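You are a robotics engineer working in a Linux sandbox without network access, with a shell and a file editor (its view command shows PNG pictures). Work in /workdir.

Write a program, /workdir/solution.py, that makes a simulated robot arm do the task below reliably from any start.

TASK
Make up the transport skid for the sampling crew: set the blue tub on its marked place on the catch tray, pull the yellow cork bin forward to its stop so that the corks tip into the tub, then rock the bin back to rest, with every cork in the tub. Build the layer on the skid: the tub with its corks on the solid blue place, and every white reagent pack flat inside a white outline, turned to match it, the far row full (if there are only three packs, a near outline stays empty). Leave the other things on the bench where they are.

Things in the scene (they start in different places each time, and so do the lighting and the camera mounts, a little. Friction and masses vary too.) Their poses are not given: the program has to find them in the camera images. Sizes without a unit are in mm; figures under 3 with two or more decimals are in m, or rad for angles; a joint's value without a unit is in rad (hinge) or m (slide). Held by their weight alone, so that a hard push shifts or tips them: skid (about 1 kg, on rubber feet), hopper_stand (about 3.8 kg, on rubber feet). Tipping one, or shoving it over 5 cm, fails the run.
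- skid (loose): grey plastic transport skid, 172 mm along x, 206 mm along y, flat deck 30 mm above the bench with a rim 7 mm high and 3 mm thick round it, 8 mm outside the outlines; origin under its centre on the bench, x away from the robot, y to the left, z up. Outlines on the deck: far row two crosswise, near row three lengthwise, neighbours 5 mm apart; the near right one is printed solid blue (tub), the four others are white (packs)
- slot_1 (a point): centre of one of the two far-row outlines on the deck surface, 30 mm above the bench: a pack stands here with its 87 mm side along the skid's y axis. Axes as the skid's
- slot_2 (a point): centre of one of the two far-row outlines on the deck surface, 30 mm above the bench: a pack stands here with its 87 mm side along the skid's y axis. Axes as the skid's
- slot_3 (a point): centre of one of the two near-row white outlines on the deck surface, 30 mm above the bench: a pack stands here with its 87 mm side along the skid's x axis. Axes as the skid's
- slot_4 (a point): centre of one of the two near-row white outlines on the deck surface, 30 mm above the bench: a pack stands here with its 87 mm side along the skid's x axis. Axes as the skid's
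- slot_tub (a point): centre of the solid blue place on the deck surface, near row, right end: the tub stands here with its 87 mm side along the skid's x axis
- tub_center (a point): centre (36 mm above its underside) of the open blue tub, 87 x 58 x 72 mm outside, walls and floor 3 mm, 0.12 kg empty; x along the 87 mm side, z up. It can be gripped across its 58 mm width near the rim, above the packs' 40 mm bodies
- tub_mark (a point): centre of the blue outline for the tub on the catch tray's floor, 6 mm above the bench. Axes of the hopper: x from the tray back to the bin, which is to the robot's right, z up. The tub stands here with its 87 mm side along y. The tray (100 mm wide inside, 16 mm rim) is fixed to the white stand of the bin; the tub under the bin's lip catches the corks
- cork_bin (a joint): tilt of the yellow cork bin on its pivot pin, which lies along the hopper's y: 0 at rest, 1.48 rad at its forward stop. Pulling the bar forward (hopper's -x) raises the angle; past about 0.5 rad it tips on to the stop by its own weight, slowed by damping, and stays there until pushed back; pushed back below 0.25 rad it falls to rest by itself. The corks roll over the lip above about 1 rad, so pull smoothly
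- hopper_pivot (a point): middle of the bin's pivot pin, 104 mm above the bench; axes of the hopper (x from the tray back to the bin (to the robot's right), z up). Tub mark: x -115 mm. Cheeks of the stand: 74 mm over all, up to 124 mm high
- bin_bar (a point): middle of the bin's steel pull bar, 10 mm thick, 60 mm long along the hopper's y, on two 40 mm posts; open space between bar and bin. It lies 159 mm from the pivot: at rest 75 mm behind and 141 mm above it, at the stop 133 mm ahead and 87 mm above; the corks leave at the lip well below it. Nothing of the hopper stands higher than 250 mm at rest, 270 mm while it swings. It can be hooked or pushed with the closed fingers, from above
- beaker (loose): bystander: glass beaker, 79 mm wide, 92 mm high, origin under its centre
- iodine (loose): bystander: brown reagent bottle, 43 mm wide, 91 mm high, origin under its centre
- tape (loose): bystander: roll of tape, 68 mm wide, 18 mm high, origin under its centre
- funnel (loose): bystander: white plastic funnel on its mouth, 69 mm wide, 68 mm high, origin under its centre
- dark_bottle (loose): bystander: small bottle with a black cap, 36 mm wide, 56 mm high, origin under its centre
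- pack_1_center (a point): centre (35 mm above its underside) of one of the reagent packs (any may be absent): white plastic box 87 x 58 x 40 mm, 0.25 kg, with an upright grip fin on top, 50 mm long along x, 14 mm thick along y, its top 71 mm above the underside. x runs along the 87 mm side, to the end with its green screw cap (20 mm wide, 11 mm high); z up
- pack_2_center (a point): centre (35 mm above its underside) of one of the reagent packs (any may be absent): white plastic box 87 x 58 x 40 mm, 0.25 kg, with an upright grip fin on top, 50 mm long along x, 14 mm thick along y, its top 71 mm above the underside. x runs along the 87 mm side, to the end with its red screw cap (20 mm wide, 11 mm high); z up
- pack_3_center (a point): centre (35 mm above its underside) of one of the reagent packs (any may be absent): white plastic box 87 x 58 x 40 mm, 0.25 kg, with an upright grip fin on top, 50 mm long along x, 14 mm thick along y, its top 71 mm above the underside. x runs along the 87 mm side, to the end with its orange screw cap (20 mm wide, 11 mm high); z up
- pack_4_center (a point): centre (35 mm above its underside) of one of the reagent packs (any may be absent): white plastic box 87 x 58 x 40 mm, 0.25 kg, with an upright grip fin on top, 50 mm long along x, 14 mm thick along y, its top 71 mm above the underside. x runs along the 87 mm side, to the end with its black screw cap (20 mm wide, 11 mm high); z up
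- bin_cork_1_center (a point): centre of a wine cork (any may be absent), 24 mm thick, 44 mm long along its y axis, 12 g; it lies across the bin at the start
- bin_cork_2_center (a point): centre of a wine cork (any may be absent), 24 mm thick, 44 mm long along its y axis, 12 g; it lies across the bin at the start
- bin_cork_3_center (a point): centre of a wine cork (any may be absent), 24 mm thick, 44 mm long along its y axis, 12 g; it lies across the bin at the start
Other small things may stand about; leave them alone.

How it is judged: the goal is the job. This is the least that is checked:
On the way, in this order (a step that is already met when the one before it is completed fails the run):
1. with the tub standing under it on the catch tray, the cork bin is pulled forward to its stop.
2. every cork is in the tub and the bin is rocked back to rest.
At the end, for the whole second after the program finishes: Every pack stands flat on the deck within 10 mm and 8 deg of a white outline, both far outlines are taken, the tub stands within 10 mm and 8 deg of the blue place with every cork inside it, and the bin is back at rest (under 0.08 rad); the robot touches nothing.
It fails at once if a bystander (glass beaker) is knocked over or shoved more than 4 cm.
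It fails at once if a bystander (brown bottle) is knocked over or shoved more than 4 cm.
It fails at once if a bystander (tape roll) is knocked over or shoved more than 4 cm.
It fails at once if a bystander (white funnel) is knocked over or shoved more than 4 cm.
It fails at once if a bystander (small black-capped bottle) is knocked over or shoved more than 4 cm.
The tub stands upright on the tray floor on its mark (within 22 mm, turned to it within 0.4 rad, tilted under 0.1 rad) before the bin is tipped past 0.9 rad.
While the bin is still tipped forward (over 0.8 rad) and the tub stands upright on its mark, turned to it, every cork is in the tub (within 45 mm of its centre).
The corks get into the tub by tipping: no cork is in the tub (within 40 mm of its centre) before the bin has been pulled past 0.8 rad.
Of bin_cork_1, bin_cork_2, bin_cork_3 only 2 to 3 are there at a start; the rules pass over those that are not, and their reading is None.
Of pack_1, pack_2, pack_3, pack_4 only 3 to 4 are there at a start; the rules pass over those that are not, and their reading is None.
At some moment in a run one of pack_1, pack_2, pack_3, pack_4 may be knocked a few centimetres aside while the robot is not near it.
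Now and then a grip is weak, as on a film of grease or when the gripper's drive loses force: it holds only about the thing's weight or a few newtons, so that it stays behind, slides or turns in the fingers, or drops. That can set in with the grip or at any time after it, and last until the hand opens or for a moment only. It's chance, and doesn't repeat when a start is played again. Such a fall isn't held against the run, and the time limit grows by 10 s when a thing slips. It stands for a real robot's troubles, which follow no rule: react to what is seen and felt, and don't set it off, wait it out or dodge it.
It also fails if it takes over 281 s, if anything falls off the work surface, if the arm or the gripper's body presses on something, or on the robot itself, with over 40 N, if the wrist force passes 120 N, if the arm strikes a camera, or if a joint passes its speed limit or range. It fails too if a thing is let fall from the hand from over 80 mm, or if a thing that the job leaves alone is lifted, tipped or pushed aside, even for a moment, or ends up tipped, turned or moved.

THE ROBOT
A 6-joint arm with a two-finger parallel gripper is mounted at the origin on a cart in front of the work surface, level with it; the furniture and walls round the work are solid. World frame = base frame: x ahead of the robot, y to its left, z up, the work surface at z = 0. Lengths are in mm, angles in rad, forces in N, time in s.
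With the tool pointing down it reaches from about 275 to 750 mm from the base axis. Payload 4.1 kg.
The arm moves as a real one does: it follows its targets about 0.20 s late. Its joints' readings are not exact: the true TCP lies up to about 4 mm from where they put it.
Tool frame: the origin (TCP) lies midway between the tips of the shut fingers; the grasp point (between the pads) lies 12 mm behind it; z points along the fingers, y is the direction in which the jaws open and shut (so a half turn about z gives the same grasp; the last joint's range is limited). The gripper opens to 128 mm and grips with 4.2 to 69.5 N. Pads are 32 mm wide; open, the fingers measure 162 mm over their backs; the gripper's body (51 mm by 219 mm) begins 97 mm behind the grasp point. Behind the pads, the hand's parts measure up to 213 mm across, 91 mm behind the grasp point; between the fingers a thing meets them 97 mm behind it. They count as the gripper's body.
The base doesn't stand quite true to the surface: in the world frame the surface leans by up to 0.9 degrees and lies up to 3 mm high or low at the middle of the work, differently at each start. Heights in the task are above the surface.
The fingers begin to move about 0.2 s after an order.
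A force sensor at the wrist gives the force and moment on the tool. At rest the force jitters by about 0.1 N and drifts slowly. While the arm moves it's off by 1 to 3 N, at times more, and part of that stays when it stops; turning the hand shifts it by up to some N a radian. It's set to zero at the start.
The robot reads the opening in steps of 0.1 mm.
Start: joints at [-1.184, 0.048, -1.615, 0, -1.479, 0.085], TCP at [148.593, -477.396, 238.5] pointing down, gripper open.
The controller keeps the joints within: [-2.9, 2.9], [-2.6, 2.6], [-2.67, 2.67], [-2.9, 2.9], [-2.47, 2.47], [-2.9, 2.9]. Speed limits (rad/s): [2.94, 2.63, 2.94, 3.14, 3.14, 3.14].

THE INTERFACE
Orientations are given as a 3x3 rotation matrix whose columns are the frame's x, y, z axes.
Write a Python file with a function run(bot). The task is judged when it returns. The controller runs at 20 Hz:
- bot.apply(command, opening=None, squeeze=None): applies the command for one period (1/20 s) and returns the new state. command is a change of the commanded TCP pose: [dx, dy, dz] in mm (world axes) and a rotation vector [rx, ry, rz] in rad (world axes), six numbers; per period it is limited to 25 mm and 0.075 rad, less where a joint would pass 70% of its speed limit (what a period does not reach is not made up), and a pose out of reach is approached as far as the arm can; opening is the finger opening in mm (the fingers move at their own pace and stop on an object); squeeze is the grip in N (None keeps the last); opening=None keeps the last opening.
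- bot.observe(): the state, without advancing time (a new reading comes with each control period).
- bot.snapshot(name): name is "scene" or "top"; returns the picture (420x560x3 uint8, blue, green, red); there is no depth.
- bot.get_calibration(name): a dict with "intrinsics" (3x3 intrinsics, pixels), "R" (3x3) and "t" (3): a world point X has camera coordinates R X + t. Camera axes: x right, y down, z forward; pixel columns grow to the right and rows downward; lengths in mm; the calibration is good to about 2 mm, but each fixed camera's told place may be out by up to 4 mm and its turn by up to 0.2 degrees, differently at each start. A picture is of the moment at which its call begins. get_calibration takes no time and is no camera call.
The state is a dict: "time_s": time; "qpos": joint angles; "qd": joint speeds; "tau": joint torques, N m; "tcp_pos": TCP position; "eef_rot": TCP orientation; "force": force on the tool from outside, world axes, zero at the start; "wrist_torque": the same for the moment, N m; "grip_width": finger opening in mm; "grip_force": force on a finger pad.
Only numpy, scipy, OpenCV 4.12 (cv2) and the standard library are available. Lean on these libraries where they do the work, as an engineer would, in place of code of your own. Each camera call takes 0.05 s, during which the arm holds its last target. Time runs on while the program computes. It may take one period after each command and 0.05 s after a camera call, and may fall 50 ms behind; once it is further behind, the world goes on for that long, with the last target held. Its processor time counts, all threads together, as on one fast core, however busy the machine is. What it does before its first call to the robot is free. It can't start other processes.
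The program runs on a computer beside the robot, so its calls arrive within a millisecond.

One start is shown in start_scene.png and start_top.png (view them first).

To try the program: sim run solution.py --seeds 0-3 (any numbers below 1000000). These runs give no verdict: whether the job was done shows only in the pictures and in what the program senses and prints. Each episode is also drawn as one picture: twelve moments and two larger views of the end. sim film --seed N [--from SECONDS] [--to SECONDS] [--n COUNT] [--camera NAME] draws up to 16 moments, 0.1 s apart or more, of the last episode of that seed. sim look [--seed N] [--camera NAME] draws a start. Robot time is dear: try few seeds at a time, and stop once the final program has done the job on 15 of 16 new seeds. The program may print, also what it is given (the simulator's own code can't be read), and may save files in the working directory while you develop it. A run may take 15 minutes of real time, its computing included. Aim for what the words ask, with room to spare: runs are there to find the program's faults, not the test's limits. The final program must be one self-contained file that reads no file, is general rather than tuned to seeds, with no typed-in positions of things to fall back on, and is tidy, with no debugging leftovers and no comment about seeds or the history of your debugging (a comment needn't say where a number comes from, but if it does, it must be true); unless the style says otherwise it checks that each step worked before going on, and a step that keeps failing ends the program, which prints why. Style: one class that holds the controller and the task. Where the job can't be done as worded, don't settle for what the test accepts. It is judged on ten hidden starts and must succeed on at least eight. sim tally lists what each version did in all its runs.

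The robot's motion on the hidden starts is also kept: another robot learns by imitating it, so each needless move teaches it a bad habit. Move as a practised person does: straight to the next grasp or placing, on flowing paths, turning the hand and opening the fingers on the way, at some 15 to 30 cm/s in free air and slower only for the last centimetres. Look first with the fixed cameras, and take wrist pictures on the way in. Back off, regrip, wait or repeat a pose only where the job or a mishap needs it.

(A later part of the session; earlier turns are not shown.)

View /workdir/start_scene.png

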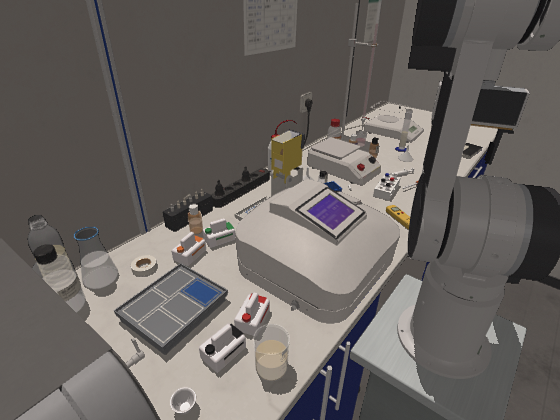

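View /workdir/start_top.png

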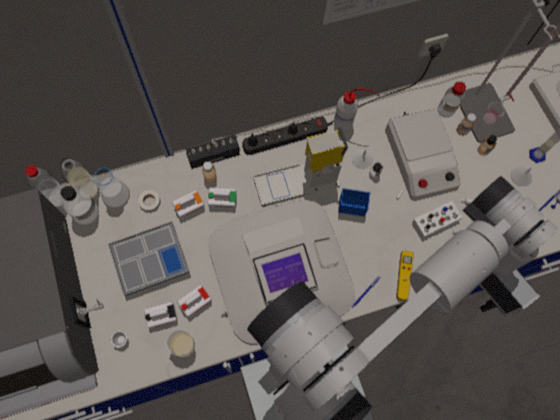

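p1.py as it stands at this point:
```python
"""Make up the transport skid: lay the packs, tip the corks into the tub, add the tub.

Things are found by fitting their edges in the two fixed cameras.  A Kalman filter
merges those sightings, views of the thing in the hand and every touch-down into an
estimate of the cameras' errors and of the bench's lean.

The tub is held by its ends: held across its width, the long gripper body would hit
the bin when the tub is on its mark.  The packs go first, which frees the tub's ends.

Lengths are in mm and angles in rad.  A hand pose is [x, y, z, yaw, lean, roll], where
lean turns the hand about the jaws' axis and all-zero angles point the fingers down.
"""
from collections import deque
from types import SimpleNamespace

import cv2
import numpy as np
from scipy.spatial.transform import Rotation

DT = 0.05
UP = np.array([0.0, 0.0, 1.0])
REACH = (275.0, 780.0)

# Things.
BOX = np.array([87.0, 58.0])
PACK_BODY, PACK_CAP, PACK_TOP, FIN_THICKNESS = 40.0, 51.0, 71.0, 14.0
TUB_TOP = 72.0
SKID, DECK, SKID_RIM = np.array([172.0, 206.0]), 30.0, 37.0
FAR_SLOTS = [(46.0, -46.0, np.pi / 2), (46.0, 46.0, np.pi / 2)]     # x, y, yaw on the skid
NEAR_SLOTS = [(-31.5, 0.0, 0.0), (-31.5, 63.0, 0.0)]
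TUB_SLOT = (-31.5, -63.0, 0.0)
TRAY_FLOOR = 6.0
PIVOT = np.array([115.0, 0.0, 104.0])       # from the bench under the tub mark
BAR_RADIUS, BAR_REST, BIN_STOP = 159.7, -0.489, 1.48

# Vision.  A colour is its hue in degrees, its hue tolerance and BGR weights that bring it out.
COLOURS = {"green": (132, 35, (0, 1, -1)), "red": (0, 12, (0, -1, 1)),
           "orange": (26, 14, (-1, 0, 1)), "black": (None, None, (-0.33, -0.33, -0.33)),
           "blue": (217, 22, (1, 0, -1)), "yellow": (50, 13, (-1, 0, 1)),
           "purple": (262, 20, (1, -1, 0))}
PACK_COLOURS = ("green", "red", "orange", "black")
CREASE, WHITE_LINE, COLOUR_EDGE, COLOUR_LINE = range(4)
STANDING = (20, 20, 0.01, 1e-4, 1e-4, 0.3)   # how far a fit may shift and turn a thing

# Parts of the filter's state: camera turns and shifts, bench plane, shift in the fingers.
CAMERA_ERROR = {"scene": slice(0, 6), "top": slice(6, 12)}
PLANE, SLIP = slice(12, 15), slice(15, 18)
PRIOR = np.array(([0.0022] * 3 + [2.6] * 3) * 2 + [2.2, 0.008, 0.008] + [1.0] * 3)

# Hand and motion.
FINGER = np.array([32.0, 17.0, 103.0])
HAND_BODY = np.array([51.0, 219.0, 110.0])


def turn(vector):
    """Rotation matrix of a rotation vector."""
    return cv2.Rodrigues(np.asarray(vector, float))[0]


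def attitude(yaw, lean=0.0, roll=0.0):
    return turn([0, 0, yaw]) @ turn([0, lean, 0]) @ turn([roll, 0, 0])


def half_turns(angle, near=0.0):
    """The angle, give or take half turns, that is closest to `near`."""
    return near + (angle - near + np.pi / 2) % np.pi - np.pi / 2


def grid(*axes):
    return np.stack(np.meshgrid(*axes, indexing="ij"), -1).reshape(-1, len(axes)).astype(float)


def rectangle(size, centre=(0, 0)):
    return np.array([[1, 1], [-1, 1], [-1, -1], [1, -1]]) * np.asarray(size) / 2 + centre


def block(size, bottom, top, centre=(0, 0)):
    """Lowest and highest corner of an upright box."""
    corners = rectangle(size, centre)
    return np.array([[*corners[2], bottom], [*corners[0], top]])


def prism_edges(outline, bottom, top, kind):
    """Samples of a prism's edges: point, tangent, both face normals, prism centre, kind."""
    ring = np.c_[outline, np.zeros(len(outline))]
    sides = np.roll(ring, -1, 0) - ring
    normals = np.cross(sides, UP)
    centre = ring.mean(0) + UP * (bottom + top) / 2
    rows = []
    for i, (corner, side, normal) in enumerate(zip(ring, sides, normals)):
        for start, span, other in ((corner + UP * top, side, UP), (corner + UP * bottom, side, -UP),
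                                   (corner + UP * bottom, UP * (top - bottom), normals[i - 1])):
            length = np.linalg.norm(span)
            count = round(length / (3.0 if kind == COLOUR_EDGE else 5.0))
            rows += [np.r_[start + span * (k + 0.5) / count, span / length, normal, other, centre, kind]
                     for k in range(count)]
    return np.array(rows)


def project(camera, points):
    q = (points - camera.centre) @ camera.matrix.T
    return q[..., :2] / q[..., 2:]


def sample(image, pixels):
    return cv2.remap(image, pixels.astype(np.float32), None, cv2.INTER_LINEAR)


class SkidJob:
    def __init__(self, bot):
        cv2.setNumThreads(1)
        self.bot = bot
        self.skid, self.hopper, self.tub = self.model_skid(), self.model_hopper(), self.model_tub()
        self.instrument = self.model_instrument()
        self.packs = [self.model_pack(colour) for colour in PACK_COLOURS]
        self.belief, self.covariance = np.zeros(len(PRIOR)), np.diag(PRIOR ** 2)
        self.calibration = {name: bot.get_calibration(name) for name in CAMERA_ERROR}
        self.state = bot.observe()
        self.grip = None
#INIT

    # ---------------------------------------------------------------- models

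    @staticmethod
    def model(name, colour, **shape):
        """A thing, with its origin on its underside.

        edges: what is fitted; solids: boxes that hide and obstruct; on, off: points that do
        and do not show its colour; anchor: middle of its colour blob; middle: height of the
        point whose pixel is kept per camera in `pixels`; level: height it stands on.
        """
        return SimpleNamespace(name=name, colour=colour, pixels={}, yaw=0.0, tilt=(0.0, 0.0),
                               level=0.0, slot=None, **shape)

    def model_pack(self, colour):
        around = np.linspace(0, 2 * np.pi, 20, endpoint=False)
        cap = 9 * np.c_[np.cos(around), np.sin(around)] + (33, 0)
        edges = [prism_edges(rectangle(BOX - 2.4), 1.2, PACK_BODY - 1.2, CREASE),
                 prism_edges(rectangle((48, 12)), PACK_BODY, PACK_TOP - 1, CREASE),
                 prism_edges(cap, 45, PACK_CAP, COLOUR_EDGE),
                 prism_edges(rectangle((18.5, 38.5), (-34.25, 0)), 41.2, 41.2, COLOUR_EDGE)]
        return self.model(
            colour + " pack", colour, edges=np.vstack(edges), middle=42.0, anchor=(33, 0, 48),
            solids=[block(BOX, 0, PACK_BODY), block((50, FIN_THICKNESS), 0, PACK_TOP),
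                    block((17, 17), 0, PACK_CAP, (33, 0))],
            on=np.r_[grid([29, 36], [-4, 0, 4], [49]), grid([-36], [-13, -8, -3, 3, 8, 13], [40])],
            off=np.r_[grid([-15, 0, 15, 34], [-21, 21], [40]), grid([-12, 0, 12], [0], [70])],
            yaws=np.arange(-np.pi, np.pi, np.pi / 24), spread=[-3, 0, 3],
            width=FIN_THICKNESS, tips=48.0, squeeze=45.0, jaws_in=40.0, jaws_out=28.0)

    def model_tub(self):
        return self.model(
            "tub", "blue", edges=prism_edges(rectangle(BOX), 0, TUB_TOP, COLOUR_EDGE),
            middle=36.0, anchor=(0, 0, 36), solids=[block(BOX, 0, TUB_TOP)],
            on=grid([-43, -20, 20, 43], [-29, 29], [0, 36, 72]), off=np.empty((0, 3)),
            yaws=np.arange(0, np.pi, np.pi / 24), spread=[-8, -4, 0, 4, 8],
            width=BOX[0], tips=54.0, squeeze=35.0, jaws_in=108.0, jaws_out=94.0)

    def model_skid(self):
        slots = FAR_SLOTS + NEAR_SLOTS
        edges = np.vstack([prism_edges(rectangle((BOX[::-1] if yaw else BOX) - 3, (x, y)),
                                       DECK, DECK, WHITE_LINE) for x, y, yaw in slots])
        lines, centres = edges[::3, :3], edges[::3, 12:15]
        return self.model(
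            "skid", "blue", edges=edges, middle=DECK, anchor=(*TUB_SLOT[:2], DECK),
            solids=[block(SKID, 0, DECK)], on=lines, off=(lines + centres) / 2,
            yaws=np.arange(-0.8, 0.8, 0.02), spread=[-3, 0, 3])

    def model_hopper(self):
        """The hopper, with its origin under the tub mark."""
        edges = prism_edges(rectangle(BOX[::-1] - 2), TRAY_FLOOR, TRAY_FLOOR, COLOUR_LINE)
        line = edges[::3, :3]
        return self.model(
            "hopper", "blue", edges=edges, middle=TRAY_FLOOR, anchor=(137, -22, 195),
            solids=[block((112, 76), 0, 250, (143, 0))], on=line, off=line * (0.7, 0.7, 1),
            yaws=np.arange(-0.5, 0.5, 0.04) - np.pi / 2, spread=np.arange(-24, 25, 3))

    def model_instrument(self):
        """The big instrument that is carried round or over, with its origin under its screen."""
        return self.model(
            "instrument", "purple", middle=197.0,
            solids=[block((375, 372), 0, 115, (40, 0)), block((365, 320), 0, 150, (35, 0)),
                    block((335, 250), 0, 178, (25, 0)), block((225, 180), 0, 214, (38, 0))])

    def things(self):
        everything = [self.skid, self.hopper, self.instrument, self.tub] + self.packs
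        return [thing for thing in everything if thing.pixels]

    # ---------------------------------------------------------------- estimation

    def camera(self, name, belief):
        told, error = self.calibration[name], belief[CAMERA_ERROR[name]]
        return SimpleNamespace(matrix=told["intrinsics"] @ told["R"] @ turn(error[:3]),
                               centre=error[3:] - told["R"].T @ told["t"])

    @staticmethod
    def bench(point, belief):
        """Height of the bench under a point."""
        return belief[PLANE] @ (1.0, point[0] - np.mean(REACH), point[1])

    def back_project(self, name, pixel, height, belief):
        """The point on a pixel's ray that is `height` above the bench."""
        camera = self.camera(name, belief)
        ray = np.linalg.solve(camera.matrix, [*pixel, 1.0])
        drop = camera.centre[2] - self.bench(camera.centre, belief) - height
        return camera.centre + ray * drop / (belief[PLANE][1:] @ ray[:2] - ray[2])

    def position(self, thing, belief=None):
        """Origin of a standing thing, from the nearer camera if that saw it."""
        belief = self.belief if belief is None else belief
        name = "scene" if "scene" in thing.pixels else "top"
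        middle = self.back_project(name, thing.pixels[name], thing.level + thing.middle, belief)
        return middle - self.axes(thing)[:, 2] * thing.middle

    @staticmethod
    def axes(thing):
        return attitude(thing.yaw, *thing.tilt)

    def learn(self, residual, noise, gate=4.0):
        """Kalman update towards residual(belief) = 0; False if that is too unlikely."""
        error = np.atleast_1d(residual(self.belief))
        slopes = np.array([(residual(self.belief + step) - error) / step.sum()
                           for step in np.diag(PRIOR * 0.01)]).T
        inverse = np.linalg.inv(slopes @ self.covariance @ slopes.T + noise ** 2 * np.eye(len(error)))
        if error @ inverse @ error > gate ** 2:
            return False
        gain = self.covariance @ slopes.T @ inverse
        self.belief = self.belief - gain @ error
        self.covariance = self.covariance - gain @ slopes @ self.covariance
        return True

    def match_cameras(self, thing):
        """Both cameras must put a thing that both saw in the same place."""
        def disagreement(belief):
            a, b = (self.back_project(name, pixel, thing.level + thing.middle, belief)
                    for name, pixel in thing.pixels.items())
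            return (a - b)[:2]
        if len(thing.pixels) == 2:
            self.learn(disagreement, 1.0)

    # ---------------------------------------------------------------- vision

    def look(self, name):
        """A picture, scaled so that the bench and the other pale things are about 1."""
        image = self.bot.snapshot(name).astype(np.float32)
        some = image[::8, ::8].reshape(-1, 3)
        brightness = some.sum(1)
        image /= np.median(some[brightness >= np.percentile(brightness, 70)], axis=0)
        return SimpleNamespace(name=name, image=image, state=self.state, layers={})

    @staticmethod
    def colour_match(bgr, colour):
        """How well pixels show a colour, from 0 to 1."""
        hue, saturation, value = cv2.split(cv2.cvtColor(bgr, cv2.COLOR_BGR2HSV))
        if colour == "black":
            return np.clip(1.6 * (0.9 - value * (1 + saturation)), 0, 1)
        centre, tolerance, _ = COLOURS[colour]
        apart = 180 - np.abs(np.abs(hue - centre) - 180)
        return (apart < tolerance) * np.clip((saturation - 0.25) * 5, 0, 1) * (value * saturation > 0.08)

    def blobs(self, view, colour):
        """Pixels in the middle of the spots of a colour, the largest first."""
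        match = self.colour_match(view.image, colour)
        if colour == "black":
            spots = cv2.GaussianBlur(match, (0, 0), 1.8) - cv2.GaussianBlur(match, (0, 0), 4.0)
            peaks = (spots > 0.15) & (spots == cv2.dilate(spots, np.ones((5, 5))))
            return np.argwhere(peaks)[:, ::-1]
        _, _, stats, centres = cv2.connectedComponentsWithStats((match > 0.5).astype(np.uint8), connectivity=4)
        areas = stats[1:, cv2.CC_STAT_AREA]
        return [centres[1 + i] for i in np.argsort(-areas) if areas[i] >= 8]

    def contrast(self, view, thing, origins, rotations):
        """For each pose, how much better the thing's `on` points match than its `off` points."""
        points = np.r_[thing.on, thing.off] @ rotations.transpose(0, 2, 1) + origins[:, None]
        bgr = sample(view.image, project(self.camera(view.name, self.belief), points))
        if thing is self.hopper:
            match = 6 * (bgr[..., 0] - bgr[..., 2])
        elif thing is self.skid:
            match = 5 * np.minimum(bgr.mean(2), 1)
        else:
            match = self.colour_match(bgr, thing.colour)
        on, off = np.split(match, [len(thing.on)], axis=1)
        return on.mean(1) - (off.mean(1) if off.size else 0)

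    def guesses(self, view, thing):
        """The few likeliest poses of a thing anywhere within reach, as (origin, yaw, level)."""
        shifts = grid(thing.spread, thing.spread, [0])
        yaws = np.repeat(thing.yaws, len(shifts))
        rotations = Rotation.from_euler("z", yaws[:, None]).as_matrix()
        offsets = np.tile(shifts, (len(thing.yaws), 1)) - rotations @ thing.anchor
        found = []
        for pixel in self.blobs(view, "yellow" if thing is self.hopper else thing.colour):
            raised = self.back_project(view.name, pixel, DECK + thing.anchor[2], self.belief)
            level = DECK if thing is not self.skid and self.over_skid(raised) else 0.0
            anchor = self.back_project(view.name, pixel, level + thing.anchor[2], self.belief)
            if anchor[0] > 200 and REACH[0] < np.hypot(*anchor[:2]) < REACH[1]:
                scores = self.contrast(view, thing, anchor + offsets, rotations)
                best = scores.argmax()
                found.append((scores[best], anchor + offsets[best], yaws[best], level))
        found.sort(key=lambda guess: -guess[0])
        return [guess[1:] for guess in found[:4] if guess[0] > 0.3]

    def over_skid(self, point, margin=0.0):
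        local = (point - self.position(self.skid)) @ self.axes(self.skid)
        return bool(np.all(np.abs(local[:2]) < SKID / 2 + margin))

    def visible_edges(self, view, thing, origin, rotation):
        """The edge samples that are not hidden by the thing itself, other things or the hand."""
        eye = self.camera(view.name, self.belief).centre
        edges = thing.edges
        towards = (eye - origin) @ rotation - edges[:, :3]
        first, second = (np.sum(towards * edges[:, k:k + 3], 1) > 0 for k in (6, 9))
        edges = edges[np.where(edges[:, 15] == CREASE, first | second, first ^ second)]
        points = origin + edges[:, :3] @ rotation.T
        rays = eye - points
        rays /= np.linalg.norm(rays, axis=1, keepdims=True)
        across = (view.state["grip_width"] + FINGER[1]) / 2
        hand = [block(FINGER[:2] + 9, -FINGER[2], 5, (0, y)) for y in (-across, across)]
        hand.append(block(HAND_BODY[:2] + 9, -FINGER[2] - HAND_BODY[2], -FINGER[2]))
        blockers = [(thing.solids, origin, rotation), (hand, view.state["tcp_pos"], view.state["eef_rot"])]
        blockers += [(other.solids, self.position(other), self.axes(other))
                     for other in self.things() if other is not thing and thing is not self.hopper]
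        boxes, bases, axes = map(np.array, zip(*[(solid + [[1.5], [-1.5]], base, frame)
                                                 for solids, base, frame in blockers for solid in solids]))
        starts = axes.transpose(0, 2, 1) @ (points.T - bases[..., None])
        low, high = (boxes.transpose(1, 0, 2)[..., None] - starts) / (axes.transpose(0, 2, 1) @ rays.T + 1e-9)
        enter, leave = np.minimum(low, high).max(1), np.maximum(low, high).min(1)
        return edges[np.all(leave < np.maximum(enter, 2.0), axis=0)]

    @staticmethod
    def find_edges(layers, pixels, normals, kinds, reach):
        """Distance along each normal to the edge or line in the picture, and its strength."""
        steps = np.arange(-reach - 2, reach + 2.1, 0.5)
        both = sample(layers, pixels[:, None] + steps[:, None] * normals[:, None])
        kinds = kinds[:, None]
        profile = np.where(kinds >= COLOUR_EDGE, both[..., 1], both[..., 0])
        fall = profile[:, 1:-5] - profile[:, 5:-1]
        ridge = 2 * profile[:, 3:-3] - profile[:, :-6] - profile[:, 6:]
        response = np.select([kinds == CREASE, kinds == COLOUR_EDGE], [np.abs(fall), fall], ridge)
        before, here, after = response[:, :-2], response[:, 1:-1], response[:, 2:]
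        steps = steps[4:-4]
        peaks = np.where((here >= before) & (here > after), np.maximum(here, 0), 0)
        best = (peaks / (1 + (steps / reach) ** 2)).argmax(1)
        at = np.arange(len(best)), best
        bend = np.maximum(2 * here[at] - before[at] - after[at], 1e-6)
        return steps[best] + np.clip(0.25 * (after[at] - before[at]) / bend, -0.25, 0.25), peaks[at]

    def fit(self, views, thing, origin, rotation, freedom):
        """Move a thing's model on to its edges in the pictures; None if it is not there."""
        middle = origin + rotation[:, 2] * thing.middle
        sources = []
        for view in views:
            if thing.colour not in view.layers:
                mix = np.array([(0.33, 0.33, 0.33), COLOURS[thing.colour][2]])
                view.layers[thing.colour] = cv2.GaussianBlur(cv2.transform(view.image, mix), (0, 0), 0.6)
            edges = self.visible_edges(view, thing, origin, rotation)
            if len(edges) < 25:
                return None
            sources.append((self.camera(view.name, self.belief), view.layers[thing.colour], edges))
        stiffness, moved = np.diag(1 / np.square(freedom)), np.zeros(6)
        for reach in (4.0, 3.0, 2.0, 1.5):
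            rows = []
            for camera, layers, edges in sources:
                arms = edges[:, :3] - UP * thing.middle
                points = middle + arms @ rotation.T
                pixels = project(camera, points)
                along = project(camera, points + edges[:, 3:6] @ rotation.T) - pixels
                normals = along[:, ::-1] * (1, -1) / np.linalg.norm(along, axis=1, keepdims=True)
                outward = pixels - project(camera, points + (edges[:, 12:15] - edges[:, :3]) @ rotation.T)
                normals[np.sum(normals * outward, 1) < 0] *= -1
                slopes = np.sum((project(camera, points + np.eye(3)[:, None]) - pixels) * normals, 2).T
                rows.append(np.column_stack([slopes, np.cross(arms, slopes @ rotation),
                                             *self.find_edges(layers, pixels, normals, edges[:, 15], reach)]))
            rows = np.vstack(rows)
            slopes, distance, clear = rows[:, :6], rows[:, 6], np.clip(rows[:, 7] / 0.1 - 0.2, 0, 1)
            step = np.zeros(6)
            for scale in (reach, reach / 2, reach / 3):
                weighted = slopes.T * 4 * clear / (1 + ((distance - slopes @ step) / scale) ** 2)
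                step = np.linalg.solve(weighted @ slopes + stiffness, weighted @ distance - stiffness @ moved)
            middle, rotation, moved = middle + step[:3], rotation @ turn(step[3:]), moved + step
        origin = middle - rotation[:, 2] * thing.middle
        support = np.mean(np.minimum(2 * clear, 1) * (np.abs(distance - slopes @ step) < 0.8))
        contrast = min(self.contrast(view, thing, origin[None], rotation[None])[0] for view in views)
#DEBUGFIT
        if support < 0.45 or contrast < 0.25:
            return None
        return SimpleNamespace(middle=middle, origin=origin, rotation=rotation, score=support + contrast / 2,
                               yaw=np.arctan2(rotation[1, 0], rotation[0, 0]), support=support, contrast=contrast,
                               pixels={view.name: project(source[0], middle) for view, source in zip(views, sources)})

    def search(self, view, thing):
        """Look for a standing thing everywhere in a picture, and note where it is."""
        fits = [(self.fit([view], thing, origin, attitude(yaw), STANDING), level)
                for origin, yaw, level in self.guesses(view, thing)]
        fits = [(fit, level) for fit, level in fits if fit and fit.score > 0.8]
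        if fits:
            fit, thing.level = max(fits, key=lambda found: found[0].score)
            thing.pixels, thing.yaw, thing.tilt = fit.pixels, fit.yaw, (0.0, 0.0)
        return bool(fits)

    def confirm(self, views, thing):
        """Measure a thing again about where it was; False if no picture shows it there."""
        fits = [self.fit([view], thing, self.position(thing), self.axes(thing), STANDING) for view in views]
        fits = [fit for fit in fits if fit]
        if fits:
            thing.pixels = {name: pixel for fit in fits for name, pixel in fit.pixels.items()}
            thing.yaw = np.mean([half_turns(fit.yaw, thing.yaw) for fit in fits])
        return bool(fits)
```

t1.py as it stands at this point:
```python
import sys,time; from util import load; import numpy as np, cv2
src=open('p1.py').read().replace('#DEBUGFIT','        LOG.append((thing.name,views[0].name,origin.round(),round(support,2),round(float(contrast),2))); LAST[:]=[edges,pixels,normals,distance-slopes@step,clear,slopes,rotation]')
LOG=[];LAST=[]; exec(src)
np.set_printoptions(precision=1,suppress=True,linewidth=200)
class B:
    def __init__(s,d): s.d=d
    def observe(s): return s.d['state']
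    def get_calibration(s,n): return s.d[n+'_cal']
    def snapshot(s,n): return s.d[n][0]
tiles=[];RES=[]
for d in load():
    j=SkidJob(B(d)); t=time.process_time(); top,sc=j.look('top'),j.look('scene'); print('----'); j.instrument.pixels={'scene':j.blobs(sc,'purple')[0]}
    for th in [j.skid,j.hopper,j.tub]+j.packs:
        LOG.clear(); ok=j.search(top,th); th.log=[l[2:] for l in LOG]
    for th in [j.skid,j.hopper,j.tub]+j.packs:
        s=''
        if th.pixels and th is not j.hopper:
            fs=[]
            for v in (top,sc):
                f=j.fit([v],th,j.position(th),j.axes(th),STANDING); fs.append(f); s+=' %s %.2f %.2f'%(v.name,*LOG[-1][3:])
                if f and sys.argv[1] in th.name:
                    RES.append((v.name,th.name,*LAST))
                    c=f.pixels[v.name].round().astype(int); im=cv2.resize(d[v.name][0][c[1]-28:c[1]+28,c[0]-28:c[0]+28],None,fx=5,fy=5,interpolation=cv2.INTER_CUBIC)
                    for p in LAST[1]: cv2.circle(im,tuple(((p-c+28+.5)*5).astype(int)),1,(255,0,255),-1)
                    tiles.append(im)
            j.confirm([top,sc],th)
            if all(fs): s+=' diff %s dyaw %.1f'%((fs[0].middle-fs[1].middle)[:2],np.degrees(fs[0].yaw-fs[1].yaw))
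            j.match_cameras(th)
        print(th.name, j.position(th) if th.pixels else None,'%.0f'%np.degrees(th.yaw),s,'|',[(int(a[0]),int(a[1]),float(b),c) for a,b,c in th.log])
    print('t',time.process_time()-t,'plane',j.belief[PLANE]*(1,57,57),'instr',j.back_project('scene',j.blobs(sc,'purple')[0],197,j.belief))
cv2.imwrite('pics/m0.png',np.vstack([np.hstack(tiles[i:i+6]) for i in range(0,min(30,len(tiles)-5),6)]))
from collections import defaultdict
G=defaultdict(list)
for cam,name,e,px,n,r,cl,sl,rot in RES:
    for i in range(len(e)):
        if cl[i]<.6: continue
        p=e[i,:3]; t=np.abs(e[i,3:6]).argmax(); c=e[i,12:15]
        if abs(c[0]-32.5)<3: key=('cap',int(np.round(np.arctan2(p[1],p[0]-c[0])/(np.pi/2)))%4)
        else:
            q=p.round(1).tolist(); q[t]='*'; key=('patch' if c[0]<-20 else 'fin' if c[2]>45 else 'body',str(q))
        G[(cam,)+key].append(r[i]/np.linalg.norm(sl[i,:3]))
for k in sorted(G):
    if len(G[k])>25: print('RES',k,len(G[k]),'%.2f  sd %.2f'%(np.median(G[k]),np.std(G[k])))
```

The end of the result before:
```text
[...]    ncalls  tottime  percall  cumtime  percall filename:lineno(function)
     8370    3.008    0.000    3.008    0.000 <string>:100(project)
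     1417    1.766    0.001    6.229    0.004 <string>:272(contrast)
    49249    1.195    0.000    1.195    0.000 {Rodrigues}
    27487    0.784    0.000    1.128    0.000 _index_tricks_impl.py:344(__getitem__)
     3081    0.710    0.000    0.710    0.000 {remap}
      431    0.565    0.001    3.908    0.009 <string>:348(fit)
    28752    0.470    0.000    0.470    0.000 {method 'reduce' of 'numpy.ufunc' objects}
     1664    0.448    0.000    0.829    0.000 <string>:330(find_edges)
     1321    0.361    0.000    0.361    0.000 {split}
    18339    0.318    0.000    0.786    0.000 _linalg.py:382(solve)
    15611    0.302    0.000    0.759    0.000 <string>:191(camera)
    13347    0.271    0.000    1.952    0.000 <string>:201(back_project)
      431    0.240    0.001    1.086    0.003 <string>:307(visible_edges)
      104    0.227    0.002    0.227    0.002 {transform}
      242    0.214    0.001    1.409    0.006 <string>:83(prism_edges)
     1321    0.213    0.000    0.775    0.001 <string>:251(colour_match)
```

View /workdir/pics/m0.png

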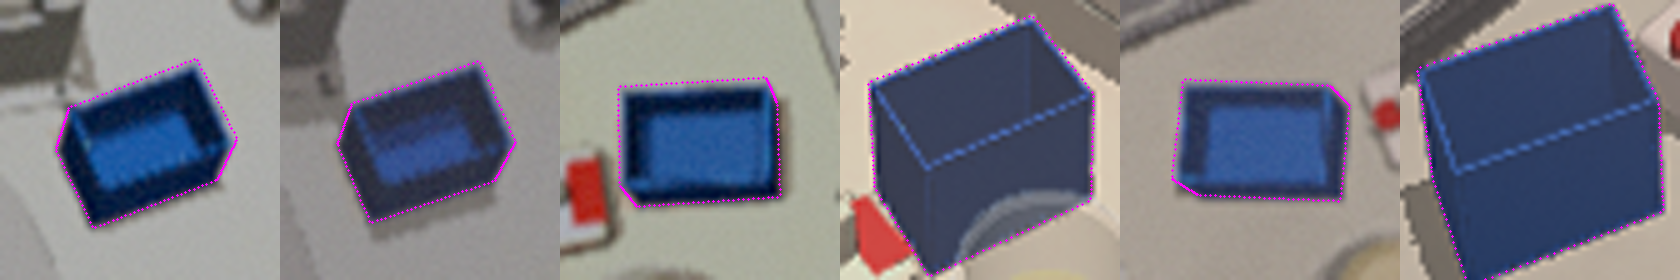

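```bash
cd /workdir; python3 - <<'E'
s=open('p1.py').read()
def rep(a,b):
    global s
    assert a in s,a
    s=s.replace(a,b)
def between(a,b,new):
    global s
    s=s[:s.index(a)]+new+s[s.index(b):]
rep('on=grid([-43, -20, 20, 43], [-29, 29], [0, 36, 72])','on=grid([-39, -13, 13, 39], [-25, 25], [4, 36, 68])')
rep('spread=[-8, -4, 0, 4, 8]','spread=[-4, 0, 4]')
rep('''        edges = [prism_edges(rectangle(BOX - 2.4), 1.2, PACK_BODY - 1.2, CREASE),
''','''        body = prism_edges(rectangle(BOX - 2.2), 1.1, PACK_BODY - 1.1, CREASE)
        stripes = prism_edges(rectangle((50, BOX[1] + 1)), 30, 30, COLOUR_LINE)
        edges = [body[(body[:, 0] > -25) | (body[:, 2] < 38)],      # not beside the colour patch
                 stripes[stripes[:, 3] != 0],
''')
rep("level=0.0, slot=None, **shape)","level=0.0, slot=None, **{\"oversize\": 1.5, **shape})")
rep('"instrument", "purple", middle=197.0,','"instrument", "purple", middle=197.0, oversize=22.0,')
rep('''    q = (points - camera.centre) @ camera.matrix.T
    return q[..., :2] / q[..., 2:]''','''    x, y, depth = camera.matrix @ (points.reshape(-1, 3).T - camera.centre[:, None])
    return np.stack([x / depth, y / depth], 1).reshape(*points.shape[:-1], 2)''')
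between("    def contrast(","    def guesses(",'''    def matches(self, view, thing, points):
        """How well the picture shows a thing's telltale colour at rows of points."""
        bgr = sample(view.image, project(self.camera(view.name, self.belief), points))
        if thing is self.hopper:
            return 7 * (bgr[..., 0] - bgr[..., 2])
        if thing is self.skid:
            return 8 * np.minimum(bgr.mean(2), 1)
        return self.colour_match(bgr, thing.colour)

    def contrast(self, view, thing, origin, rotation):
        """How much better the visible `on` points match than the visible `off` points."""
        points = origin + np.r_[thing.on, thing.off] @ rotation.T
        match = self.matches(view, thing, points[None])[0]
        seen, on = self.in_sight(view, thing, points), np.arange(len(points)) < len(thing.on)
        return (match[seen & on].sum() / max(np.sum(seen & on), 3)
                - match[seen & ~on].sum() / max(np.sum(seen & ~on), 1))

''')
rep('''        found = []
        for pixel''','''        points = np.r_[thing.on, thing.off] @ rotations.transpose(0, 2, 1) + offsets[:, None]
        signs = np.r_[np.ones(len(thing.on)) / len(thing.on), -np.ones(len(thing.off)) / len(thing.off)]
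        found = []
        for pixel''')
rep("scores = self.contrast(view, thing, anchor + offsets, rotations)","scores = self.matches(view, thing, anchor + points) @ signs")
rep("spread=np.arange(-24, 25, 3)","spread=np.arange(-24, 25, 4)")
rep("np.arange(-0.5, 0.5, 0.04)","np.arange(-0.5, 0.51, 0.0625)")
between("    def visible_edges(","        rays /= np","""    def visible_edges(self, view, thing, origin, rotation):
        \"\"\"The creases that face the camera and the outlines, as far as nothing hides them.\"\"\"
        edges = thing.edges
        towards = (self.camera(view.name, self.belief).centre - origin) @ rotation - edges[:, :3]
        first, second = (np.sum(towards * edges[:, k:k + 3], 1) > 0 for k in (6, 9))
        edges = edges[np.where(edges[:, 15] == CREASE, first | second, first ^ second)]
        points = origin + edges[:, :3] @ rotation.T
        return edges[self.in_sight(view, thing, points, (thing.solids, origin, rotation))]

    def in_sight(self, view, thing, points, *itself):
        \"\"\"Which points of a thing are hidden neither by the hand nor by other things.\"\"\"
        rays = self.camera(view.name, self.belief).centre - points
""")
between("        blockers = [(thing.solids","        starts = axes",'''        blockers = [(solid, 1.5, base, frame) for solids, base, frame in
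                    [(hand, view.state["tcp_pos"], view.state["eef_rot"]), *itself] for solid in solids]
        blockers += [(solid, other.oversize, base, frame) for other, base, frame in view.standing
                     if other is not thing and thing is not self.hopper for solid in other.solids]
        boxes, oversize, bases, axes = map(np.array, zip(*blockers))
        boxes += oversize[:, None, None] * [[1], [-1]]
''')
rep("return edges[np.all(leave < np.maximum(enter, 2.0), axis=0)]","return np.all(leave < np.maximum(enter, 2.0), axis=0)")
rep("state=self.state, layers={})","state=state, standing=self.standing(), layers={})")
rep("        image = self.bot.snapshot(name)","        state = self.bot.observe()\n        image = self.bot.snapshot(name)")
between("    def things(self)","    # ---------------------------------------------------------------- estimation","")
rep('''    def learn(self''','''    def standing(self):
        """The things that were found and are not in the hand, each with its origin and axes."""
        return [(thing, self.position(thing), self.axes(thing))
                for thing in [self.skid, self.hopper, self.instrument, self.tub] + self.packs
                if thing.pixels and not (self.grip and self.grip.thing is thing)]

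    def learn(self''')
rep('''                view.layers[thing.colour] = cv2.GaussianBlur(cv2.transform(view.image, mix), (0, 0), 0.6)
''','''                layers = cv2.transform(view.image, mix)
                if thing.colour == "blue":      # so that the tub's bright floor has no edge
                    layers[..., 1] = np.minimum(layers[..., 1], 0.35)
                view.layers[thing.colour] = cv2.GaussianBlur(layers, (0, 0), 0.6)
''')
rep("        stiffness, moved = np.diag(1 / np.square(freedom)), np.zeros(6)\n","        # The seventh unknown is how far blur swells or shrinks the coloured areas, in pixels.\n        stiffness, moved = np.diag(1 / np.square([*freedom, 0.3])), np.zeros(7)\n")
rep('''                rows.append(np.column_stack([slopes, np.cross(arms, slopes @ rotation),
''','''                coloured = edges[:, 15:] == COLOUR_EDGE
                pixels += moved[6] * coloured * normals
                rows.append(np.column_stack([slopes, np.cross(arms, slopes @ rotation), coloured,
''')
rep("rows[:, :6], rows[:, 6], np.clip(rows[:, 7]","rows[:, :7], rows[:, 7], np.clip(rows[:, 8]")
rep("step = np.zeros(6)","step = np.zeros(7)"); rep("turn(step[3:])","turn(step[3:6])")
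rep("self.contrast(view, thing, origin[None], rotation[None])[0]","self.contrast(view, thing, origin, rotation)")
rep("contrast < 0.25","contrast < 0.55")
rep("np.clip((saturation - 0.25) * 5, 0, 1)","np.clip((saturation - 0.2) * 5, 0, 1)")
rep("        image /= np.median(some[brightness >= np.percentile(brightness, 70)], axis=0)\n","        pale = np.median(some[brightness >= np.percentile(brightness, 70)], axis=0)\n        image = cv2.transform(image, np.diag(1 / pale))\n")
open('p1.py','w').write(s)
s=open('t1.py').read()
rep("    for th in [j.skid,j.hopper,j.tub]+j.packs:\n        s=''","    top.standing=sc.standing=j.standing()\n    for th in [j.skid,j.hopper,j.tub]+j.packs:\n        s=''")
open('t1.py','w').write(s)
E
export OMP_NUM_THREADS=1 OPENBLAS_NUM_THREADS=1; python3 t1.py pack | cut -c1-140 | grep -v -E "'fin'|'cap'"
python3 - <<'E'
import pickle,numpy as np
log,_=pickle.load(open('/workdir/ex1.pkl','rb'))
q=np.array([s['qpos'] for p,s in log]);P=np.array([s['tcp_pos'] for p,s in log])
r=P[:,0]*np.cos(q[:,0])+P[:,1]*np.sin(q[:,0]); a=q[:,1];b=q[:,1]-q[:,2]
A=np.c_[np.sin(a),np.cos(a),np.sin(b),np.cos(b),a*0+1,a*0];B=np.c_[np.cos(a),-np.sin(a),np.cos(b),-np.sin(b),a*0,a*0+1]
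x,res,_,_=np.linalg.lstsq(np.r_[A,B],np.r_[r,P[:,2]],rcond=None);print(x.round(1),np.sqrt(res/len(r)),q[55].round(2),P[55])
E
```

```text
----
skid [554.9 315.4   0.1] -10  top 1.00 1.86 scene 1.00 2.28 diff [4.4 4.2] dyaw 0.0 | [(558, 318, 1.0, 1.86), (572, -279, 0.21, 0.51), (255,
hopper [ 661.4 -109.2    0. ] -95  | [(664, -107, 1.0, 0.94), (756, -223, 0.26, 0.34), (179, -235, 0.09, 0.39)]
tub [ 529.5 -331.9   -0. ] 83  top 1.00 1.00 scene 0.50 0.25 | [(532, -329, 1.0, 1.0), (497, 259, 0.75, 0.66)]
green pack [684.  162.5  -0.4] 98  top 0.84 1.00 scene 0.84 0.87 diff [ 2.1 -2.1] dyaw 0.5 | [(687, 165, 0.84, 1.0), (687, 164, 0.65, 0.76)]
red pack [375.  347.1   1.4] 102  top 0.84 1.00 scene 0.80 0.83 diff [ 1.7 -1.3] dyaw 0.4 | [(379, 349, 0.84, 1.0), (379, 349, 0.64, 0.72), 
orange pack None 0  | [(712, 7, 0.1, 0.44), (295, -408, 0.23, 0.17)]
black pack [366.7 238.7   1.4] 80  top 0.81 0.97 scene 0.84 0.83 diff [1.1 0.2] dyaw 0.8 | [(371, 241, 0.8, 0.97), (372, 239, 0.43, 0.66), (
t 0.9724918690000001 plane [-0.1 -0.   0.3] instr [332.6 -32.3 196.8]
----
skid [546.8 321.3  -1. ] -9  top 0.99 1.77 scene 1.00 2.66 diff [ 7.  -1.8] dyaw -0.0 | [(550, 321, 0.99, 1.77), (258, -144, 0.15, 0.63), (4
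hopper [ 674.8 -111.9   -0.2] -104  | [(678, -113, 0.99, 0.81), (178, -229, 0.1, 0.36), (759, -225, 0.33, 0.26)]
tub [684.  170.8  -1.2] 114  top 1.00 1.00 scene 0.97 1.00 diff [ 2.  -2.2] dyaw -1.4 | [(687, 170, 1.0, 1.0), (500, 280, 0.48, 0.53)]
green pack [373.9 245.3  -0.9] 67  top 0.67 0.85 scene 0.77 1.00 diff [ 0.9 -3.4] dyaw 0.2 | [(376, 243, 0.67, 0.85), (375, 242, 0.5, 0.75)]
red pack [367.4 348.4  -0.9] 110  top 0.78 1.00 scene 0.71 0.75 diff [ 0.8 -0.6] dyaw -0.1 | [(370, 347, 0.78, 1.0), (370, 347, 0.57, 0.8), 
orange pack [672.8  46.6  -0.4] 95  top 0.77 1.00 scene 0.84 0.85 diff [ 0.9 -2.4] dyaw -0.1 | [(676, 45, 0.77, 1.0), (708, 28, 0.26, 0.95),
black pack [ 516.3 -311.9   -0.3] 90  top 0.78 0.96 scene 0.61 0.66 diff [-6.2  7.2] dyaw 13.3 | [(517, -312, 0.77, 0.96), (331, 516, 0.16, 
t 0.9070719889999999 plane [-1.4  0.  -0.2] instr [331.7 -25.1 195.5]
----
skid [541.5 316.6  -0.2] 2  top 0.89 1.13 scene 0.93 1.96 diff [-2.6 -3.6] dyaw 0.3 | [(540, 314, 0.89, 1.13), (428, -524, 0.18, 0.61), (223
hopper [ 663.5 -123.4   -0.1] -102  | [(662, -126, 1.0, 0.85), (173, -235, 0.1, 0.37)]
tub [358.5 236.3  -0.9] 95  top 0.99 1.00 scene 0.99 0.96 diff [ 3.  -2.8] dyaw -0.9 | [(359, 232, 0.99, 1.0), (499, 258, 0.27, 0.48)]
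green pack [ 519.4 -335.5   -1.4] 102  top 0.83 0.96 scene 0.61 0.27 | [(519, -339, 0.82, 0.96), (519, -340, 0.63, 0.6)]
red pack [656.   52.3   1.4] 115  top 0.83 1.00 scene 0.81 0.75 diff [-1.4  0.3] dyaw -0.1 | [(656, 49, 0.82, 1.0), (656, 48, 0.65, 0.66), (
orange pack [364.5 347.2  -1.4] 104  top 0.84 1.00 scene 0.78 0.83 diff [-0.1 -1.4] dyaw 0.4 | [(364, 342, 0.83, 1.0), (364, 341, 0.68, 0.78
black pack None 0  | [(605, -484, 0.21, 0.76), (315, 32, 0.2, 0.54), (338, -529, 0.4, 0.61), (430, -552, 0.34, 0.57)]
t 0.7937720550000003 plane [-0.   0.6  0.1] instr [329.8 -25.2 194.8]
----
skid [557.6 324.3   0.7] -9  top 0.94 1.13 scene 1.00 2.07 diff [-6.6 -0.1] dyaw -0.6 | [(554, 324, 0.94, 1.13), (560, -271, 0.18, 0.62), (2
hopper [ 667.9 -123.3    0.2] -102  | [(665, -124, 0.98, 0.87), (171, -234, 0.14, 0.38)]
tub [ 522.8 -321.2   -0.1] 90  top 0.98 1.00 scene 0.57 0.25 | [(519, -322, 0.99, 1.0), (505, 283, 0.51, 0.52)]
green pack [365.3 233.7   1.1] 74  top 0.69 1.00 scene 0.82 0.98 diff [-0.7  1.7] dyaw 0.8 | [(362, 234, 0.68, 1.0), (361, 232, 0.53, 0.76)]
red pack [656.3  63.2  -0.1] 95  top 0.79 1.00 scene 0.78 0.88 diff [-0.4 -0.9] dyaw 0.3 | [(652, 63, 0.78, 1.0), (652, 62, 0.64, 0.75), (53
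orange pack [663.5 162.8  -0.3] 100  top 0.75 1.00 scene 0.80 0.87 diff [ 0.3 -1.3] dyaw 0.4 | [(660, 161, 0.76, 1.0), (660, 161, 0.64, 0.73
black pack [363.8 349.6   1.2] 106  top 0.81 0.96 scene 0.78 0.81 diff [ 1.  -1.2] dyaw 0.2 | [(362, 348, 0.81, 0.96), (362, 348, 0.69, 0.77
t 0.7470147950000001 plane [ 0.5 -0.3 -0. ] instr [335.  -30.  198.4]
----
skid [559.4 330.8   1. ] -5  top 0.97 1.22 scene 1.00 2.28 diff [-7.9  0.7] dyaw -0.2 | [(556, 330, 0.97, 1.22), (423, -516, 0.12, 0.69), (6
hopper [ 664.  -123.8    0.2] -104  | [(660, -124, 1.0, 0.96), (643, -188, 0.19, 0.42), (175, -233, 0.16, 0.36), (674, -70, 0.39, 0.34)]
tub [659.1 177.2   0.7] 111  top 0.99 1.00 scene 0.96 0.92 diff [ 1.2 -1. ] dyaw -1.1 | [(655, 177, 0.99, 1.0), (508, 285, 0.51, 0.5)]
green pack [374.3 232.8   1.2] 62  top 0.68 0.94 scene 0.77 1.00 diff [ 0.2 -0.6] dyaw 0.8 | [(370, 233, 0.69, 0.96), (370, 231, 0.49, 0.78)
red pack [364.1 348.    1.6] 86  top 0.80 1.00 scene 0.75 0.92 diff [ 0.5 -0. ] dyaw 1.2 | [(361, 348, 0.76, 1.0), (361, 346, 0.64, 0.75), (
orange pack [ 528.8 -335.9   -1.3] 80  top 0.76 1.00 scene 0.53 0.37 | [(525, -336, 0.76, 1.0), (524, -337, 0.57, 0.71), (762, 73, 0.23, 0.3
black pack [657.8  42.3   0.3] 108  top 0.71 0.99 scene 0.72 0.86 diff [ 0.4 -3.8] dyaw -0.9 | [(654, 40, 0.71, 0.99), (597, -475, 0.23, 0.8
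t 0.6974487720000004 plane [-0.2  0.   0.6] instr [335.8 -30.9 196.4]
----
skid [555.5 319.5   0.6] -2  top 0.94 1.01 scene 1.00 1.89 diff [-4.5  1.1] dyaw -0.1 | [(553, 320, 0.94, 1.01), (423, -526, 0.12, 0.38), (5
hopper [ 680.7 -116.6    0.1] -100  | [(678, -116, 1.0, 0.85), (179, -234, 0.12, 0.32)]
tub [ 533.4 -333.    -0.1] 93  top 0.93 0.88 scene 0.58 0.26 | [(531, -333, 0.92, 0.88), (509, 273, 0.47, 0.48)]
green pack [364.2 347.4   0.3] 87  top 0.62 0.95 scene 0.78 0.92 diff [-0.4 -0.5] dyaw 1.3 | [(362, 347, 0.62, 0.95), (365, 345, 0.31, 0.78)
red pack [685.8 166.5   0.2] 113  top 0.70 1.00 scene 0.79 0.75 diff [ 1.6 -1.5] dyaw -0.3 | [(683, 167, 0.7, 1.0), (687, 164, 0.44, 0.7), (
orange pack [670.8  47.4  -0.2] 77  top 0.74 1.00 scene 0.77 1.00 diff [ 0.7 -1. ] dyaw 1.5 | [(668, 47, 0.73, 1.0), (668, 46, 0.6, 0.78), (
black pack [360.5 237.5   1.8] 112  top 0.83 0.90 scene 0.72 0.69 diff [-0.4  0.8] dyaw -0.7 | [(358, 238, 0.84, 0.9), (358, 238, 0.66, 0.64
t 0.6837465040000001 plane [-0.1 -0.2  0.3] instr [341.9 -35.3 197.4]
----
skid [554.9 333.1   0.3] -6  top 0.97 1.43 scene 0.98 2.03 diff [3.4 4.4] dyaw 0.2 | [(557, 336, 0.97, 1.43), (253, -145, 0.16, 0.46), (429,
hopper [ 650.6 -107.6    0.1] -94  | [(653, -105, 1.0, 0.87), (743, -220, 0.23, 0.31)]
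tub [683.  158.2  -0. ] 91  top 0.99 1.00 scene 1.00 1.00 diff [ 2.6 -0.6] dyaw -0.4 | [(686, 161, 0.99, 1.0), (500, 272, 0.7, 0.73)]
green pack [366.4 349.1   0.3] 90  top 0.79 1.00 scene 0.77 0.92 diff [ 1. -3.] dyaw 1.9 | [(369, 350, 0.8, 1.0), (368, 349, 0.61, 0.79)]
red pack [674.8  36.9   0.6] 72  top 0.83 1.00 scene 0.79 0.91 diff [ 1.3 -2.6] dyaw 2.0 | [(678, 38, 0.83, 1.0), (678, 37, 0.66, 0.83), (54
orange pack None 0  | [(727, 15, 0.2, 0.34)]
black pack [366.2 232.2   0.2] 112  top 0.89 0.99 scene 0.83 0.73 diff [ 0.6 -1.6] dyaw -1.4 | [(369, 233, 0.89, 0.99), (604, -475, 0.24, 0.
t 0.6304464699999999 plane [-0.7  0.5  0.6] instr [333.6 -32.4 194.2]
----
skid [558.5 320.2  -1.4] 6  top 0.91 0.93 scene 1.00 1.95 diff [ 9.3 -3. ] dyaw -0.3 | [(563, 319, 0.91, 0.93), (428, -522, 0.12, 0.55), (40
hopper [ 654.4 -103.    -0.4] -92  | [(659, -104, 1.0, 0.9), (473, -87, 0.23, 0.52), (182, -232, 0.11, 0.38), (756, -217, 0.27, 0.33)]
tub [370.9 346.4  -0.6] 114  top 1.00 1.00 scene 1.00 1.00 diff [1.5 1.4] dyaw -0.9 | [(377, 346, 1.0, 1.0), (523, 267, 0.56, 0.4)]
green pack [653.2 164.6  -0.6] 67  top 0.58 0.95 scene 0.69 0.91 diff [ 0.5 -3.4] dyaw 1.8 | [(658, 162, 0.57, 0.95), (657, 161, 0.46, 0.78)
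red pack [374.3 247.8   1. ] 106  top 0.76 1.00 scene 0.65 0.75 diff [0.1 0. ] dyaw -0.5 | [(380, 247, 0.76, 1.0), (381, 247, 0.52, 0.68), (
orange pack [ 521.7 -318.4   -1.9] 118  top 0.67 0.83 scene 0.29 0.00 | [(525, -319, 0.67, 0.83), (527, -323, 0.39, 0.49), (703, 11, 0.23, 0
black pack [656.   35.   -1.2] 98  top 0.74 0.98 scene 0.68 0.84 diff [-0.9  1.6] dyaw -0.4 | [(661, 34, 0.74, 0.99), (614, -483, 0.22, 0.76
t 0.6805087720000005 plane [-0.6 -0.3  0. ] instr [335.2 -26.1 197.3]
----
skid [547.5 335.9   0.6] 6  top 0.85 0.81 scene 0.98 1.60 diff [-6.1 -0.4] dyaw -0.3 | [(544, 335, 0.85, 0.81), (425, -523, 0.15, 0.61), (39
hopper [ 672.4 -122.2    0.1] -99  | [(666, 215, 0.25, 0.87), (669, -123, 1.0, 0.91), (530, 319, 0.26, 0.57), (177, -235, 0.22, 0.49)]
tub [362.5 236.7   1.1] 71  top 0.99 0.99 scene 0.94 0.92 diff [1.6 0.8] dyaw -0.7 | [(362, 236, 0.99, 0.99), (508, 280, 0.5, 0.32)]
green pack [653.2  43.8   0.7] 87  top 0.77 1.00 scene 0.74 0.83 diff [-0.5 -1. ] dyaw 1.2 | [(651, 42, 0.81, 1.0), (651, 41, 0.66, 0.74)]
red pack [365.3 344.    1.3] 80  top 0.72 0.98 scene 0.82 1.00 diff [-0.6 -1.5] dyaw -0.0 | [(363, 342, 0.72, 0.98), (363, 339, 0.43, 0.73),
orange pack [679.9 158.1   0.6] 103  top 0.75 1.00 scene 0.87 0.84 diff [ 0.4 -1.1] dyaw -0.3 | [(678, 156, 0.75, 1.0), (698, 95, 0.29, 0.5)
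black pack None 0  | [(600, -478, 0.27, 0.71), (588, -478, 0.24, 0.65), (314, 19, 0.25, 0.66), (658, -329, 0.32, 0.57)]
t 0.6352002180000005 plane [ 0.5 -0.1  0.1] instr [335.7 -26.6 197.7]
----
skid [550.4 332.9   0.8] 0  top 0.99 1.55 scene 1.00 2.27 diff [-2.8  3.4] dyaw -0.1 | [(550, 335, 0.99, 1.55), (431, -515, 0.17, 0.46), (41
hopper [ 667.6 -127.3    0.2] -101  | [(667, -126, 1.0, 0.97), (748, -240, 0.3, 0.26)]
tub [372.3 348.7   1.8] 66  top 1.00 1.00 scene 1.00 1.00 diff [1.4 1.6] dyaw -0.1 | [(374, 351, 1.0, 1.0), (507, 286, 0.52, 0.46)]
green pack [658.5 170.7   0.9] 97  top 0.89 0.99 scene 0.75 0.84 diff [ 1.6 -3. ] dyaw 0.0 | [(659, 171, 0.89, 1.0), (659, 171, 0.72, 0.75)]
red pack [357.5 239.7   2.6] 92  top 0.83 1.00 scene 0.77 0.83 diff [-0.1 -0.9] dyaw 0.8 | [(357, 241, 0.83, 1.0), (357, 240, 0.68, 0.75), (
orange pack [650.8  31.7  -0.1] 113  top 0.77 1.00 scene 0.69 0.75 diff [-0.2  0.1] dyaw -0.8 | [(650, 33, 0.79, 1.0), (651, 30, 0.64, 0.79)
black pack None 0  | [(254, 737, 0.18, 0.74), (599, -476, 0.23, 0.73), (588, -472, 0.22, 0.56), (436, 549, 0.26, 0.39)]
t 0.4724036680000001 plane [ 0.  -0.2  0.5] instr [336.7 -31.1 197.4]
----
skid [533.5 324.7  -0.5] -10  top 0.99 2.24 scene 1.00 2.94 diff [-0.6 -3.7] dyaw -0.1 | [(533, 322, 0.99, 2.24), (242, -177, 0.11, 0.33), (
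hopper [ 656.6 -105.5   -0.1] -103  | [(674, -43, 0.25, 0.93), (656, -108, 1.0, 0.98), (166, -230, 0.11, 0.35), (739, -220, 0.29, 0.32)]
tub [659.2  36.3  -0.3] 96  top 1.00 1.00 scene 0.92 0.95 diff [-0.4 -0.7] dyaw -1.0 | [(658, 34, 1.0, 1.0), (472, 264, 0.67, 0.68)]
green pack [358.9 240.1  -2.1] 69  top 0.68 0.95 scene 0.69 1.00 diff [-0.5 -2.9] dyaw 0.5 | [(356, 237, 0.68, 0.95), (356, 235, 0.47, 0.76)
red pack [674.6 163.5  -0.4] 113  top 0.81 1.00 scene 0.82 0.75 diff [ 0.6 -0.3] dyaw -0.3 | [(673, 162, 0.81, 1.0), (673, 161, 0.6, 0.77), 
orange pack None 0  | [(696, 9, 0.29, 0.36)]
black pack [356.2 348.1  -2.8] 74  top 0.73 0.83 scene 0.65 1.00 diff [-0.1 -1.1] dyaw 0.2 | [(353, 345, 0.71, 0.83), (322, 514, 0.2, 0.7), 
t 0.6486502020000007 plane [-0.7  0.3 -0.2] instr [328.2 -26.2 195.3]
RES ('scene', 'body', "['*', -27.9, 38.9]") 183 -1.51  sd 1.59
RES ('scene', 'body', "['*', 27.9, 1.1]") 444 0.32  sd 1.76
RES ('scene', 'body', "['*', 27.9, 38.9]") 462 0.77  sd 1.08
RES ('scene', 'body', "['*', 29.5, 30.0]") 318 -0.43  sd 0.57
RES ('scene', 'body', "[-42.4, 27.9, '*']") 212 -0.61  sd 1.58
RES ('scene', 'body', "[42.4, '*', 1.1]") 313 -0.08  sd 1.65
RES ('scene', 'body', "[42.4, '*', 38.9]") 353 0.23  sd 1.73
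RES ('scene', 'body', "[42.4, -27.9, '*']") 234 -0.04  sd 1.39
RES ('scene', 'body', "[42.4, 27.9, '*']") 118 0.23  sd 2.02
RES ('scene', 'patch', "['*', -19.2, 41.2]") 55 0.70  sd 0.91
RES ('scene', 'patch', "['*', 19.2, 41.2]") 208 -0.19  sd 0.94
RES ('scene', 'patch', "[-25.0, '*', 41.2]") 185 -0.12  sd 0.62
RES ('scene', 'patch', "[-43.5, '*', 41.2]") 388 0.43  sd 0.69
RES ('top', 'body', "['*', -27.9, 38.9]") 128 -1.82  sd 1.39
RES ('top', 'body', "['*', 27.9, 1.1]") 606 0.36  sd 1.67
RES ('top', 'body', "['*', 27.9, 38.9]") 532 -0.04  sd 0.80
RES ('top', 'body', "['*', 29.5, 30.0]") 249 0.13  sd 0.54
RES ('top', 'body', "[-42.4, '*', 1.1]") 190 0.48  sd 2.01
RES ('top', 'body', "[-42.4, -27.9, '*']") 96 0.71  sd 1.82
RES ('top', 'body', "[-42.4, 27.9, '*']") 238 0.70  sd 2.23
RES ('top', 'body', "[42.4, '*', 1.1]") 192 0.32  sd 2.32
RES ('top', 'body', "[42.4, '*', 38.9]") 306 -0.04  sd 2.13
RES ('top', 'body', "[42.4, -27.9, '*']") 96 0.60  sd 2.71
RES ('top', 'body', "[42.4, 27.9, '*']") 259 0.67  sd 1.83
RES ('top', 'patch', "['*', -19.2, 41.2]") 227 0.09  sd 1.17
RES ('top', 'patch', "['*', 19.2, 41.2]") 228 -0.60  sd 0.68
RES ('top', 'patch', "[-25.0, '*', 41.2]") 401 0.35  sd 0.96
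RES ('top', 'patch', "[-43.5, '*', 41.2]") 490 0.26  sd 0.66
[ 3.641e+02 -0.000e+00  4.830e+02  5.000e-01 -2.000e-01 -8.050e+01] [0.8684847] [-0.42  0.77 -0.56 -0.   -1.81  1.24] [ 644.14395769 -333.06458969  292.5496025 ]
```

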